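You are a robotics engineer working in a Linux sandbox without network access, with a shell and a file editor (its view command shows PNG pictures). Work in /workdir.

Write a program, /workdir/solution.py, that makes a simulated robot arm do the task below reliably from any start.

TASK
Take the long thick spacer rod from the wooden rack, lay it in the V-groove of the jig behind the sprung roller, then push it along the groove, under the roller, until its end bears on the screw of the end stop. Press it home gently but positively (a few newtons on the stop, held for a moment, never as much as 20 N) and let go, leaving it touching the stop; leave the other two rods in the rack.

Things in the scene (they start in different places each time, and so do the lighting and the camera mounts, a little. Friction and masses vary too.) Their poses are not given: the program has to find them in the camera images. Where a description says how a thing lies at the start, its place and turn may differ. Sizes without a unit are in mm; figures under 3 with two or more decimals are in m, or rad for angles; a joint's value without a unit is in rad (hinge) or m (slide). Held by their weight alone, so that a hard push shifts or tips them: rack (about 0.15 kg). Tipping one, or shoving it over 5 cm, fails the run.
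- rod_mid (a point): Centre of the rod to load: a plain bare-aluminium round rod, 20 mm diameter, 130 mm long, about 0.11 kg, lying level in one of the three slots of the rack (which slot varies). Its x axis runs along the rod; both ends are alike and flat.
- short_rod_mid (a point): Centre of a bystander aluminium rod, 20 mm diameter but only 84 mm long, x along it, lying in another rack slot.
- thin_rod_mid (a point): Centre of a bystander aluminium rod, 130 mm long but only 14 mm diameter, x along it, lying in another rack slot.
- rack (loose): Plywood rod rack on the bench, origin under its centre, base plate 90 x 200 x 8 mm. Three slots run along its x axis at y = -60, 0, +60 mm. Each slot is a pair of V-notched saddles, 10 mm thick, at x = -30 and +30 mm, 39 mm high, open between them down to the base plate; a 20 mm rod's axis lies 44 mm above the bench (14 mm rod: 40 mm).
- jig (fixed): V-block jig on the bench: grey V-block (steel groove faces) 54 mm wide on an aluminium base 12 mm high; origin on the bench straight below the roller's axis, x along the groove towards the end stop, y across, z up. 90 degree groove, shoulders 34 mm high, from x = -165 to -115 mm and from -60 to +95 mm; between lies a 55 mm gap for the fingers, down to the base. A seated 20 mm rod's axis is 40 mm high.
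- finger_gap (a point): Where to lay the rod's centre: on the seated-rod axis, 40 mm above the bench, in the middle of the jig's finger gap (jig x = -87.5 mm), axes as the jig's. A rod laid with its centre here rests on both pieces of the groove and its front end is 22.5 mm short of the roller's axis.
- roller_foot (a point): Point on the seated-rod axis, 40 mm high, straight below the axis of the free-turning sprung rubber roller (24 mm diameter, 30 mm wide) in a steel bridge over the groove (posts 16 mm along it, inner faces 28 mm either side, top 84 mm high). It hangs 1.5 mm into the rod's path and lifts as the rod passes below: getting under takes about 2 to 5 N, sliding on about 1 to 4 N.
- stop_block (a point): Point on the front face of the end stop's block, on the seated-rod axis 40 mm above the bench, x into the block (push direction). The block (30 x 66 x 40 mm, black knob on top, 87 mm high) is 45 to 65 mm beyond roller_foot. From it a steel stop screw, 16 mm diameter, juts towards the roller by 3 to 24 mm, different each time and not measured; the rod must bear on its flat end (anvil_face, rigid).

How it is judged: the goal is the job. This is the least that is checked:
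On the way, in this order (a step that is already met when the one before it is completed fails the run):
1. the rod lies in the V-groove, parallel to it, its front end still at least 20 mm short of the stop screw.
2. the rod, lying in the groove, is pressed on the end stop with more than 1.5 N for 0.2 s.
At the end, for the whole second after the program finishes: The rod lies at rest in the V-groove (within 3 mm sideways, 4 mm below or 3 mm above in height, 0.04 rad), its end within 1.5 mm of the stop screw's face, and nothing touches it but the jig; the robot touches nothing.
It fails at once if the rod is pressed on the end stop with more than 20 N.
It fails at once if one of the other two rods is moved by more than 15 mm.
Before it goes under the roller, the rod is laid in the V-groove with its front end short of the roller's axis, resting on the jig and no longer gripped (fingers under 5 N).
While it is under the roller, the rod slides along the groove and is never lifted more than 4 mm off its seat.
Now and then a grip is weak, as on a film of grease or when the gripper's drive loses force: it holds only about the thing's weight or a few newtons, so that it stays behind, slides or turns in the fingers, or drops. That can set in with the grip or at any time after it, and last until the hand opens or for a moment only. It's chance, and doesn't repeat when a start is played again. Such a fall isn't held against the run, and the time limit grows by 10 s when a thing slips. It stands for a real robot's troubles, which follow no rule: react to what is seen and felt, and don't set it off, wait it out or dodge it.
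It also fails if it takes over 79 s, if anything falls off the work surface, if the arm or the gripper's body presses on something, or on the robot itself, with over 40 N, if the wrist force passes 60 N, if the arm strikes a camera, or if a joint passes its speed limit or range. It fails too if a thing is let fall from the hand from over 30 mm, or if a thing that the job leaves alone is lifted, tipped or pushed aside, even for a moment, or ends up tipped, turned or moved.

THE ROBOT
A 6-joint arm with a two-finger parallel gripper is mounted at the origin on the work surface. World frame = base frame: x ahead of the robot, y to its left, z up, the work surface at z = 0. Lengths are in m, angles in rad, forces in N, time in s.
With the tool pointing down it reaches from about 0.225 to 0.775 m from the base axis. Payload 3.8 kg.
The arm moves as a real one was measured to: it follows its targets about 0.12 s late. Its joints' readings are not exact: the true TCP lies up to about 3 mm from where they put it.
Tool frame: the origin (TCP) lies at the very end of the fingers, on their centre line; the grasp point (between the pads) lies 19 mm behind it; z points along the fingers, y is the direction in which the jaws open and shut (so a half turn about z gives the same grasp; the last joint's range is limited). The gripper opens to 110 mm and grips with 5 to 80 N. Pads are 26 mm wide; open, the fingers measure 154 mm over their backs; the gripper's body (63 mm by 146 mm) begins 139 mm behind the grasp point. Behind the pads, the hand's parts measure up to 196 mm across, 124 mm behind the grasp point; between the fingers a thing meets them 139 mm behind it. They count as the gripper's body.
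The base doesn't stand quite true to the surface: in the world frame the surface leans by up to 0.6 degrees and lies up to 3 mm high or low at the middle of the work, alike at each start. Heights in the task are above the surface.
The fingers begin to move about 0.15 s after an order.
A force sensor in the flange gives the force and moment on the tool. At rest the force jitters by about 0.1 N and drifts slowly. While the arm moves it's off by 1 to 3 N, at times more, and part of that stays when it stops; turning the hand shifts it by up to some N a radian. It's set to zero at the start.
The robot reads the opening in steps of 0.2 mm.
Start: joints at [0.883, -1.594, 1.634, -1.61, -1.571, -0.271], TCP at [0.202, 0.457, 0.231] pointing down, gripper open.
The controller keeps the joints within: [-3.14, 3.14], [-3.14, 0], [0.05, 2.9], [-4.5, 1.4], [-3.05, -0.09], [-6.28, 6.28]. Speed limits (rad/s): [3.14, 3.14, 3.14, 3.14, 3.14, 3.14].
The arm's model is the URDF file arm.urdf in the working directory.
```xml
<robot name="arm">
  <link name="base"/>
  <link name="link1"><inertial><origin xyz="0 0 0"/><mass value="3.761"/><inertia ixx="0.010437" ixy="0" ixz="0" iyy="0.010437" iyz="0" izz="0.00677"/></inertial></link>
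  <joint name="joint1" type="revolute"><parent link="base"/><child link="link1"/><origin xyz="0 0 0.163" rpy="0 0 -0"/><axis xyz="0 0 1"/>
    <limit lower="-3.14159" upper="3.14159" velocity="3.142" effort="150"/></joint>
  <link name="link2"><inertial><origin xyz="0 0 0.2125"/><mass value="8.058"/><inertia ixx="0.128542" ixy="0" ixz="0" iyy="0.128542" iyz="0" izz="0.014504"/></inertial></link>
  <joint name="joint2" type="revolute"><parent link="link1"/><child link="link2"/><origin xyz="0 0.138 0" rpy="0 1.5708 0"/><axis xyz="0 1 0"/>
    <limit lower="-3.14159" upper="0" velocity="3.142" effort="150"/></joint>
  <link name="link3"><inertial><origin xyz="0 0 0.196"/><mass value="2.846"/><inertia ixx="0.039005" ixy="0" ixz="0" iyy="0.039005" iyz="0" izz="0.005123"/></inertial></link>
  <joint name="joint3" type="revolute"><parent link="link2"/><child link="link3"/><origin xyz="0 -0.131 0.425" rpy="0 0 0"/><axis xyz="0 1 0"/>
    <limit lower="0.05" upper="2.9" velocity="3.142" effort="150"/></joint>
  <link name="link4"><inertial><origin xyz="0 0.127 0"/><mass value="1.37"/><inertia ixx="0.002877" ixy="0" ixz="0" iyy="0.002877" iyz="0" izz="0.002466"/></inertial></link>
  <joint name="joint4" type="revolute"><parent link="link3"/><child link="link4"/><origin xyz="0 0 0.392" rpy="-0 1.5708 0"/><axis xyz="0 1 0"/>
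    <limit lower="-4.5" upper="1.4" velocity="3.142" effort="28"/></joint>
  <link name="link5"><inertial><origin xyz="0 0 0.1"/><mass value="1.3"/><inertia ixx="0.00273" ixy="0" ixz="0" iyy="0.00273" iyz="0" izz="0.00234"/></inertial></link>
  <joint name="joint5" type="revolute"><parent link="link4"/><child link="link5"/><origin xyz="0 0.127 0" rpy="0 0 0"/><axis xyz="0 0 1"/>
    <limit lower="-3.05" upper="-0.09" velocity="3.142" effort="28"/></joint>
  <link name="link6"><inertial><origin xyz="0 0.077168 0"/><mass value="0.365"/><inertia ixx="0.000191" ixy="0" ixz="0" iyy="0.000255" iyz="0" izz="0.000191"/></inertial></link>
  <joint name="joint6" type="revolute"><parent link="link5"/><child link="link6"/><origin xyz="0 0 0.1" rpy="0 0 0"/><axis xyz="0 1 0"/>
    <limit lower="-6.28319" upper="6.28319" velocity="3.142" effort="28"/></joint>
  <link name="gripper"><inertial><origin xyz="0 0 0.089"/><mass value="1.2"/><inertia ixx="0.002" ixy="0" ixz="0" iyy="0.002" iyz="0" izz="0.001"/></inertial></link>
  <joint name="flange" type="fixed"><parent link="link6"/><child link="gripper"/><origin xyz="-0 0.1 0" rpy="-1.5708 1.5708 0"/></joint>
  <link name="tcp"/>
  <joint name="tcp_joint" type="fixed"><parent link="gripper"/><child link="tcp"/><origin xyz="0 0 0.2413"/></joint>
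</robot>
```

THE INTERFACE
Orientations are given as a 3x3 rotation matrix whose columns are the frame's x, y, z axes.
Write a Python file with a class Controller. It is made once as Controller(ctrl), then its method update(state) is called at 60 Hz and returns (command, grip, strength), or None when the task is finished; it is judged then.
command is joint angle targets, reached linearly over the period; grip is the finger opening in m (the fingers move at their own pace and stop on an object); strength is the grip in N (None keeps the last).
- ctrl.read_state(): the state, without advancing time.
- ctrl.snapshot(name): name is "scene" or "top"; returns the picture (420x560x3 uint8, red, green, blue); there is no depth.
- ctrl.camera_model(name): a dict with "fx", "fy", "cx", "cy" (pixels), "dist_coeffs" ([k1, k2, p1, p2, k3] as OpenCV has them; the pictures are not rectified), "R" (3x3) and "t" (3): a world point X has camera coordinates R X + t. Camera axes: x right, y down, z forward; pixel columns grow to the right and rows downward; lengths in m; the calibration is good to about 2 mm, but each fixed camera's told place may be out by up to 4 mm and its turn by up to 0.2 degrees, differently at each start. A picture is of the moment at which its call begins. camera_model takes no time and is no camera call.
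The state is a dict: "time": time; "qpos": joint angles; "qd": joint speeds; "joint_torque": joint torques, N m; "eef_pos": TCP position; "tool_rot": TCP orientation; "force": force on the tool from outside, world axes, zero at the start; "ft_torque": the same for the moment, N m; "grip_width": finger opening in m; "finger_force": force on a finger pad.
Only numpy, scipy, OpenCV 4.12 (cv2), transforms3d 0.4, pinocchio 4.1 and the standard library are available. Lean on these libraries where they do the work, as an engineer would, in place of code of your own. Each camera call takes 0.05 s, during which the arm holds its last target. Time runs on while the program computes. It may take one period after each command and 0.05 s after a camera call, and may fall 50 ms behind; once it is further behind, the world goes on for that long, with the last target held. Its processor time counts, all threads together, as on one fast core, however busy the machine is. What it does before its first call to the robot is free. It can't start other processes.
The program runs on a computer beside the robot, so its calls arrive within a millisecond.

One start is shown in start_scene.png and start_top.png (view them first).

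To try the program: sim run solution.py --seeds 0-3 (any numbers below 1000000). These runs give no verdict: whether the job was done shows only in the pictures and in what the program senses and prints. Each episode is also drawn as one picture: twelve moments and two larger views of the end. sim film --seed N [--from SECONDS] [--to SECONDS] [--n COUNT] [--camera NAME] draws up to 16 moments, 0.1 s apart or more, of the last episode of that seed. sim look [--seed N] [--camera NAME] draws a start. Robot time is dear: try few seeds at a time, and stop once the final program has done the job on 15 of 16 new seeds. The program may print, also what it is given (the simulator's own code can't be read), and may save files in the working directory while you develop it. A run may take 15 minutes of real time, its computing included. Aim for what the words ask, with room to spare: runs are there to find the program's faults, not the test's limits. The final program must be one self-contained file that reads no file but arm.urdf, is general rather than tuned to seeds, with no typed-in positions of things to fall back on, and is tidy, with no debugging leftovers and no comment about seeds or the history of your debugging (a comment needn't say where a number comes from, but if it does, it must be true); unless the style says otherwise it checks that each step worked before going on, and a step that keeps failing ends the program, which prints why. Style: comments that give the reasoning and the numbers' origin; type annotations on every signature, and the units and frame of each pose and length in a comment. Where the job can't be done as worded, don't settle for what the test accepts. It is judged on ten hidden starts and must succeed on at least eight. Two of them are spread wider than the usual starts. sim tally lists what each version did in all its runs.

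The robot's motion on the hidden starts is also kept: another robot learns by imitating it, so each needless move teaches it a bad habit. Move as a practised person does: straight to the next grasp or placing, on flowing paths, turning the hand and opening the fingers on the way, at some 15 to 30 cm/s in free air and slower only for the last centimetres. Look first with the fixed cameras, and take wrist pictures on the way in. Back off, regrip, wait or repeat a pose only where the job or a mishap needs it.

View /workdir/start_scene.png

View /workdir/start_top.png

```bash
cd /workdir; ls -la; cat arm.urdf | head -5; sim --help; sim run --help; sim look --help; sim film --help; nproc; python3 -c "import cv2,scipy,pinocchio;print(scipy.__version__)"; python3 -c "import matplotlib"
```

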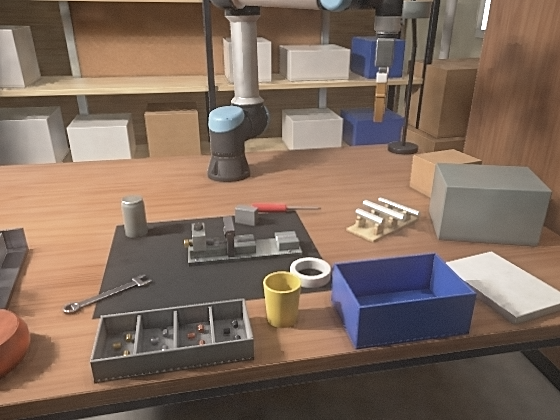

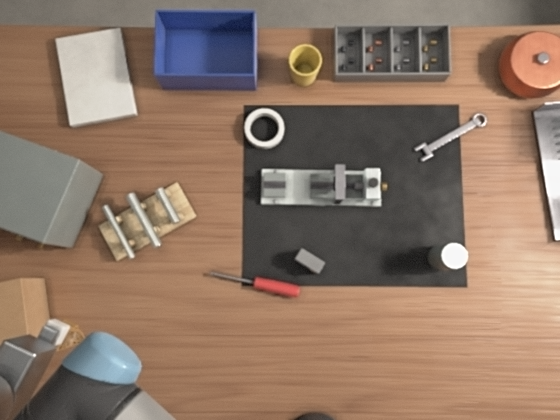

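```text
total 640
drwxr-xr-x  3 agent agent   4096 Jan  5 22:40 .
drwxr-xr-x 23 root  root    4096 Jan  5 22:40 ..
-rw-r--r--  1 agent agent   2853 Jan  1  1970 arm.urdf
drwxr-xr-x  2 agent agent   4096 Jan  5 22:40 pics
-rw-r--r--  1 agent agent 336420 Jan  1  1970 start_scene.png
-rw-r--r--  1 agent agent 297554 Jan  1  1970 start_top.png
<robot name="arm">
  <link name="base"/>
  <link name="link1"><inertial><origin xyz="0 0 0"/><mass value="3.761"/><inertia ixx="0.010437" ixy="0" ixz="0" iyy="0.010437" iyz="0" izz="0.00677"/></inertial></link>
  <joint name="joint1" type="revolute"><parent link="base"/><child link="link1"/><origin xyz="0 0 0.163" rpy="0 0 -0"/><axis xyz="0 0 1"/>
    <limit lower="-3.14159" upper="3.14159" velocity="3.142" effort="150"/></joint>
usage: sim [-h] {run,look,film,tally} ...

positional arguments:
  {run,look,film,tally}

options:
  -h, --help            show this help message and exit
usage: sim run [-h] [--seeds SEEDS] [--film] program

positional arguments:
  program

options:
  -h, --help     show this help message and exit
  --seeds SEEDS
  --film
usage: sim look [-h] [--seed SEED] [--camera CAMERA]

options:
  -h, --help       show this help message and exit
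  --seed SEED
  --camera CAMERA
usage: sim film [-h] [--seed SEED] [--from START] [--to STOP] [--n N]
                [--camera CAMERA]

options:
  -h, --help       show this help message and exit
  --seed SEED
  --from START
  --to STOP
  --n N
  --camera CAMERA
4
1.16.1
Traceback (most recent call last):
  File "<string>", line 1, in <module>
    import matplotlib
ModuleNotFoundError: No module named 'matplotlib'
```

```bash
cd /workdir; ls pics; sim tally; for s in 1 2 3; do sim look --seed $s; done; ls pics
```

```text
no runs yet
picture: /workdir/pics/look_1.png
picture: /workdir/pics/look_2.png
picture: /workdir/pics/look_3.png
look_1.png
look_2.png
look_3.png
```

View /workdir/pics/look_1.png

View /workdir/pics/look_2.png

View /workdir/pics/look_3.png

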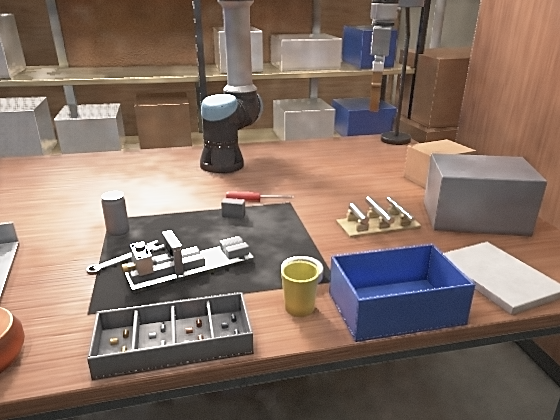

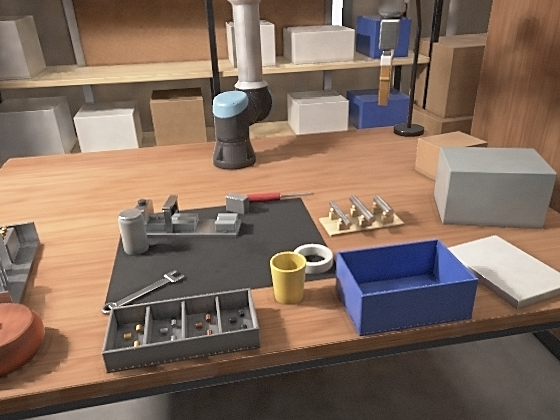

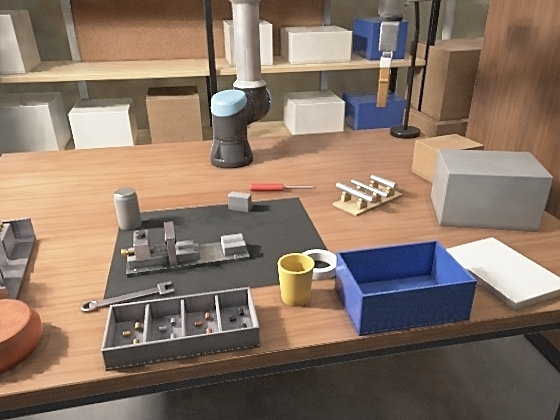

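```bash
cd /workdir; mkdir -p data dev; cat > dev/capture.py <<'E'
import pickle, glob, numpy as np
class Controller:
    def __init__(s, ctrl):
        d={'state':ctrl.read_state()}
        for n in ('top','scene'):
            d[n]=[ctrl.snapshot(n) for _ in range(3)]; d[n+'_m']=ctrl.camera_model(n)
        tag='%08x'%(int(abs(float(np.sum(d['top_m']['t'])))*1e9)%2**32)
        pickle.dump(d,open('/workdir/data/%s.pkl'%tag,'wb')); print(tag)
    def update(s,state): return None
E
time sim run dev/capture.py --seeds 0-11; ls data
```

```text
seed 0: ran (1.6 s)
  peaks (forces smoothed over 0.04 s; joint_speed as a share of its limit): {'wrist_N': 0.03, 'joint_speed': 0.0}
  printed:
    65f15ded
seed 1: ran (1.6 s)
  peaks (forces smoothed over 0.04 s; joint_speed as a share of its limit): {'wrist_N': 0.03, 'joint_speed': 0.0}
  printed:
    682b2fa2
seed 2: ran (1.6 s)
  peaks (forces smoothed over 0.04 s; joint_speed as a share of its limit): {'wrist_N': 0.03, 'joint_speed': 0.0}
  printed:
    672e2ad6
seed 3: ran (1.6 s)
  peaks (forces smoothed over 0.04 s; joint_speed as a share of its limit): {'wrist_N': 0.03, 'joint_speed': 0.0}
  printed:
    680f91e7
seed 4: ran (1.6 s)
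  peaks (forces smoothed over 0.04 s; joint_speed as a share of its limit): {'wrist_N': 0.03, 'joint_speed': 0.0}
  printed:
    680186d6
seed 5: ran (1.6 s)
  peaks (forces smoothed over 0.04 s; joint_speed as a share of its limit): {'wrist_N': 0.03, 'joint_speed': 0.0}
  printed:
    66f1ca22
seed 6: ran (1.6 s)
  peaks (forces smoothed over 0.04 s; joint_speed as a share of its limit): {'wrist_N': 0.03, 'joint_speed': 0.0}
  printed:
    66e01322
seed 7: ran (1.6 s)
  peaks (forces smoothed over 0.04 s; joint_speed as a share of its limit): {'wrist_N': 0.03, 'joint_speed': 0.0}
  printed:
    665f1164
seed 8: ran (1.6 s)
  peaks (forces smoothed over 0.04 s; joint_speed as a share of its limit): {'wrist_N': 0.03, 'joint_speed': 0.0}
  printed:
    66358b0f
seed 9: ran (1.6 s)
  peaks (forces smoothed over 0.04 s; joint_speed as a share of its limit): {'wrist_N': 0.03, 'joint_speed': 0.0}
  printed:
    68a183e4
seed 10: ran (1.6 s)
  peaks (forces smoothed over 0.04 s; joint_speed as a share of its limit): {'wrist_N': 0.03, 'joint_speed': 0.0}
  printed:
    66af6c7f
seed 11: ran (1.6 s)
  peaks (forces smoothed over 0.04 s; joint_speed as a share of its limit): {'wrist_N': 0.03, 'joint_speed': 0.0}
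  printed:
    69066afe
12 run
65f15ded.pkl
66358b0f.pkl
665f1164.pkl
66af6c7f.pkl
66e01322.pkl
66f1ca22.pkl
672e2ad6.pkl
680186d6.pkl
680f91e7.pkl
682b2fa2.pkl
68a183e4.pkl
69066afe.pkl

real	0m17.805s
user	0m0.051s
sys	0m0.001s
```

```bash
cd /workdir/data; i=0; for t in 65f15ded 682b2fa2 672e2ad6 680f91e7 680186d6 66f1ca22 66e01322 665f1164 66358b0f 68a183e4 66af6c7f 69066afe; do [ -f $t.pkl ] && mv $t.pkl s$i.pkl; i=$((i+1)); done; cd ..
python3 - <<'E'
import pickle,numpy as np,cv2
np.set_printoptions(precision=4,suppress=True)
D=[pickle.load(open(f'data/s{i}.pkl','rb')) for i in range(12)]
print(D[0]['state'])
for d in D[:3]:
  for n in('top','scene'):
    m=d[n+'_m'];print(n,m, -np.array(m['R']).T@m['t'])
    print(np.std(d[n][0].astype(float)-d[n][1]))
im=np.vstack([np.hstack([D[r*3+c]['top'][0] for c in range(3)]) for r in range(4)])
cv2.imwrite('pics/tops.png',im[...,::-1])
E
```

View /workdir/pics/tops.png

```text
{'time': 0.0, 'qpos': array([ 0.8827, -1.5943,  1.6339, -1.6103, -1.5708, -0.2714]), 'qd': array([ 0.0012, -0.0004, -0.0023, -0.0009, -0.002 , -0.0001]), 'joint_torque': array([  0.0331, -23.6668, -24.5337,  -2.8101,  -0.0267,   0.0081]), 'eef_pos': array([0.2024, 0.4572, 0.2311]), 'tool_rot': array([[-0.4048, -0.9144, -0.    ],
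       [-0.9144,  0.4048, -0.    ],
       [ 0.    ,  0.    , -1.    ]]), 'force': array([0., 0., 0.]), 'ft_torque': array([-0.0001, -0.001 ,  0.0006]), 'finger_force': 0.0, 'grip_width': 0.11044000000000001}
top {'fx': 534.1656895240336, 'fy': 534.1656895240336, 'cx': 274.91223216210636, 'cy': 205.76800194494686, 'dist_coeffs': array([0.0723, 0.    , 0.    , 0.    , 0.    ]), 'R': array([[-0.0059, -1.    , -0.0056],
       [-0.9854,  0.0068, -0.1703],
       [ 0.1704,  0.0045, -0.9854]]), 't': array([0.0813, 0.5216, 1.1074])} [0.3258 0.0728 1.1805]
2.0198919936740305
scene {'fx': 471.0282776110085, 'fy': 471.0282776110085, 'cx': 283.74476095873104, 'cy': 212.97537330369178, 'dist_coeffs': array([0.0449, 0.    , 0.    , 0.    , 0.    ]), 'R': array([[ 0.2016,  0.9794,  0.0124],
       [ 0.4539, -0.0822, -0.8873],
       [-0.868 ,  0.1845, -0.4611]]), 't': array([-0.195 , -0.1794,  1.6452])} [ 1.5487 -0.1273  0.6019]
2.79345209937475
top {'fx': 534.1656895240336, 'fy': 534.1656895240336, 'cx': 274.91223216210636, 'cy': 205.76800194494686, 'dist_coeffs': array([0.0723, 0.    , 0.    , 0.    , 0.    ]), 'R': array([[-0.0199, -0.9997, -0.0106],
       [-0.9837,  0.0215, -0.1784],
       [ 0.1786,  0.0068, -0.9839]]), 't': array([0.1013, 0.5186, 1.1278])} [0.3108 0.0824 1.2032]
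2.0006078501611264
scene {'fx': 471.0282776110085, 'fy': 471.0282776110085, 'cx': 283.74476095873104, 'cy': 212.97537330369178, 'dist_coeffs': array([0.0449, 0.    , 0.    , 0.    , 0.    ]), 'R': array([[ 0.2269,  0.9738,  0.0157],
       [ 0.4288, -0.0854, -0.8993],
       [-0.8744,  0.2108, -0.437 ]]), 't': array([-0.2157, -0.1694,  1.6344])} [ 1.5507 -0.149   0.5652]
2.788910374199128
top {'fx': 534.1656895240336, 'fy': 534.1656895240336, 'cx': 274.91223216210636, 'cy': 205.76800194494686, 'dist_coeffs': array([0.0723, 0.    , 0.    , 0.    , 0.    ]), 'R': array([[ 0.0147, -0.9997,  0.0205],
       [-0.9848, -0.018 , -0.173 ],
       [ 0.1733, -0.0176, -0.9847]]), 't': array([0.0708, 0.526 , 1.1342])} [0.3204 0.1003 1.2064]
2.154664329339979
scene {'fx': 471.0282776110085, 'fy': 471.0282776110085, 'cx': 283.74476095873104, 'cy': 212.97537330369178, 'dist_coeffs': array([0.0449, 0.    , 0.    , 0.    , 0.    ]), 'R': array([[ 0.1955,  0.9806, -0.0147],
       [ 0.4445, -0.1019, -0.89  ],
       [-0.8742,  0.1675, -0.4558]]), 't': array([-0.1778, -0.1849,  1.6607])} [ 1.5687 -0.1226  0.5897]
2.8954159035974465
```

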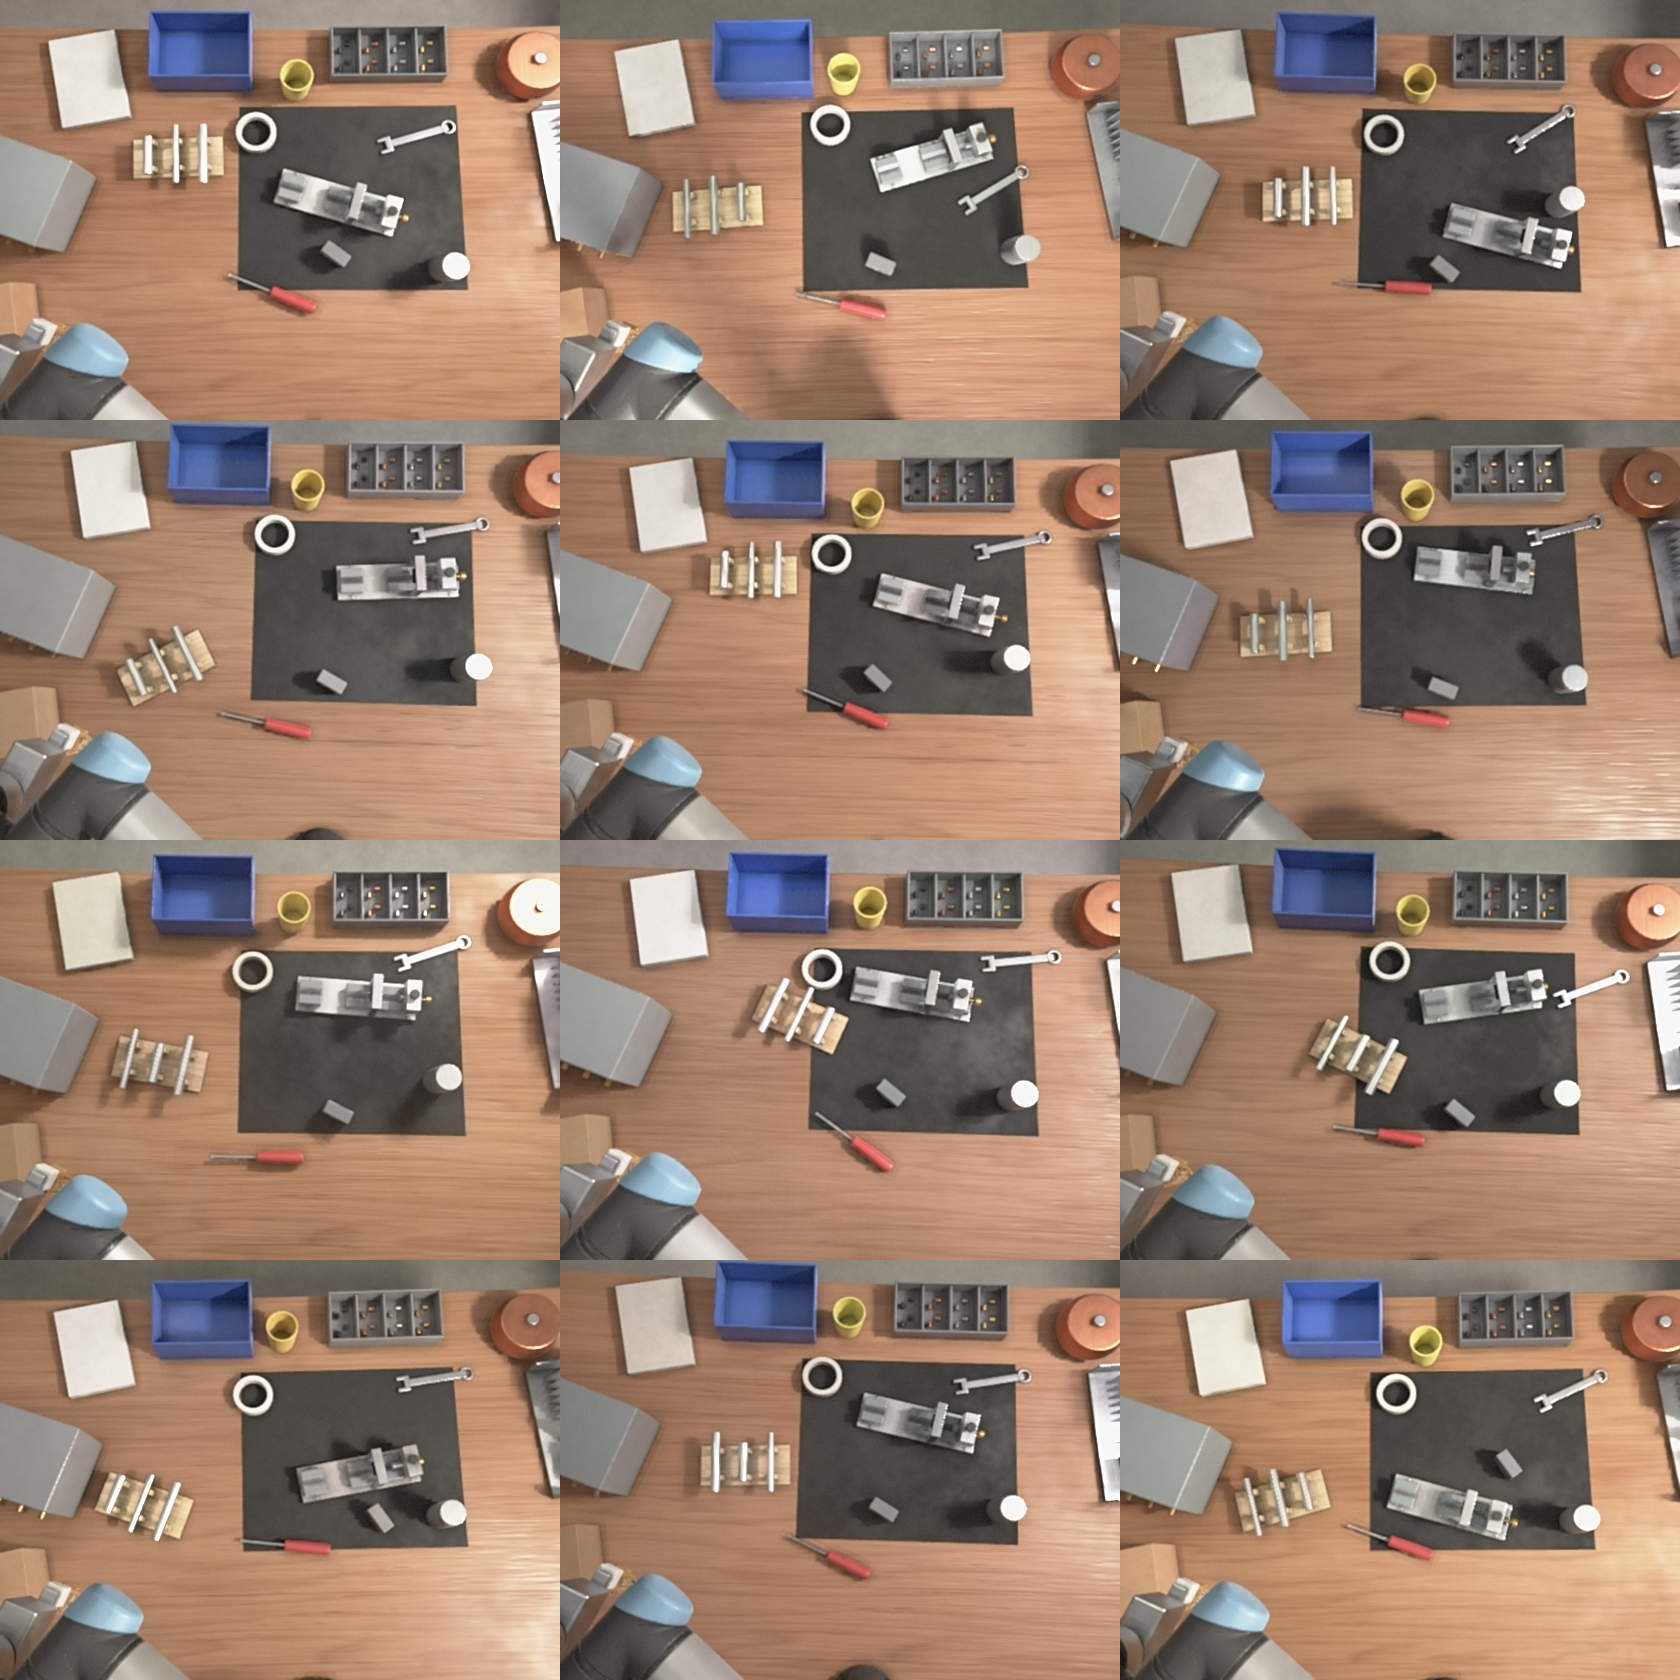

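```bash
cd /workdir; cat > dev/common.py <<'E'
import pickle,numpy as np,cv2
np.set_printoptions(precision=4,suppress=True,linewidth=150)
def load(i): return pickle.load(open(f'/workdir/data/s{i}.pkl','rb'))
def proj(m,X):
    X=np.asarray(X,float); c=X@np.asarray(m['R']).T+m['t']; x=c[...,:2]/c[...,2:]
    r2=(x**2).sum(-1,keepdims=True); x=x*(1+m['dist_coeffs'][0]*r2)
    return x*[m['fx'],m['fy']]+[m['cx'],m['cy']]
def back(m,uv,z):
    K=np.array([[m['fx'],0,m['cx']],[0,m['fy'],m['cy']],[0,0,1]])
    n=cv2.undistortPoints(np.array([[uv]],float),K,m['dist_coeffs'])[0,0]
    d=m['R'].T@[*n,1];o=-m['R'].T@m['t'];return o+d*(z-o[2])/d[2]
def crop(im,c,w,h,s):
    return cv2.resize(cv2.getRectSubPix(im,(w,h),(float(round(c[0]))+.5,float(round(c[1]))+.5)),None,fx=s,fy=s,interpolation=cv2.INTER_CUBIC)
J=[(340,203),(373,157),(388,236),(398,160),(376,185),(355,148),(360,157),(352,154),(363,158),(360,213),(358,163),(330,246)]
RK=[(178,155),(157,208),(187,198),(165,243),(193,152),(166,212),(160,225),(240,175),(238,215),(145,245),(185,203),(161,240)]
E
python3 - <<'E'
import sys;sys.path.insert(0,'dev')
from common import *
rows=[];rows2=[]
for i in (0,1,3,9):
    d=load(i);t=np.mean(d['top'],0).astype(np.uint8);s=np.mean(d['scene'],0).astype(np.uint8)
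    rows.append(np.hstack([crop(t,J[i],150,76,6),crop(s,proj(d['scene_m'],back(d['top_m'],J[i],.03)),150,76,6)]))
    rows2.append(np.hstack([crop(t,RK[i],110,80,6),crop(s,proj(d['scene_m'],back(d['top_m'],RK[i],.03)),110,80,6)]))
cv2.imwrite('pics/j.png',np.vstack(rows)[...,::-1]);cv2.imwrite('pics/r.png',np.vstack(rows2)[...,::-1])
E
```

View /workdir/pics/j.png

View /workdir/pics/r.png

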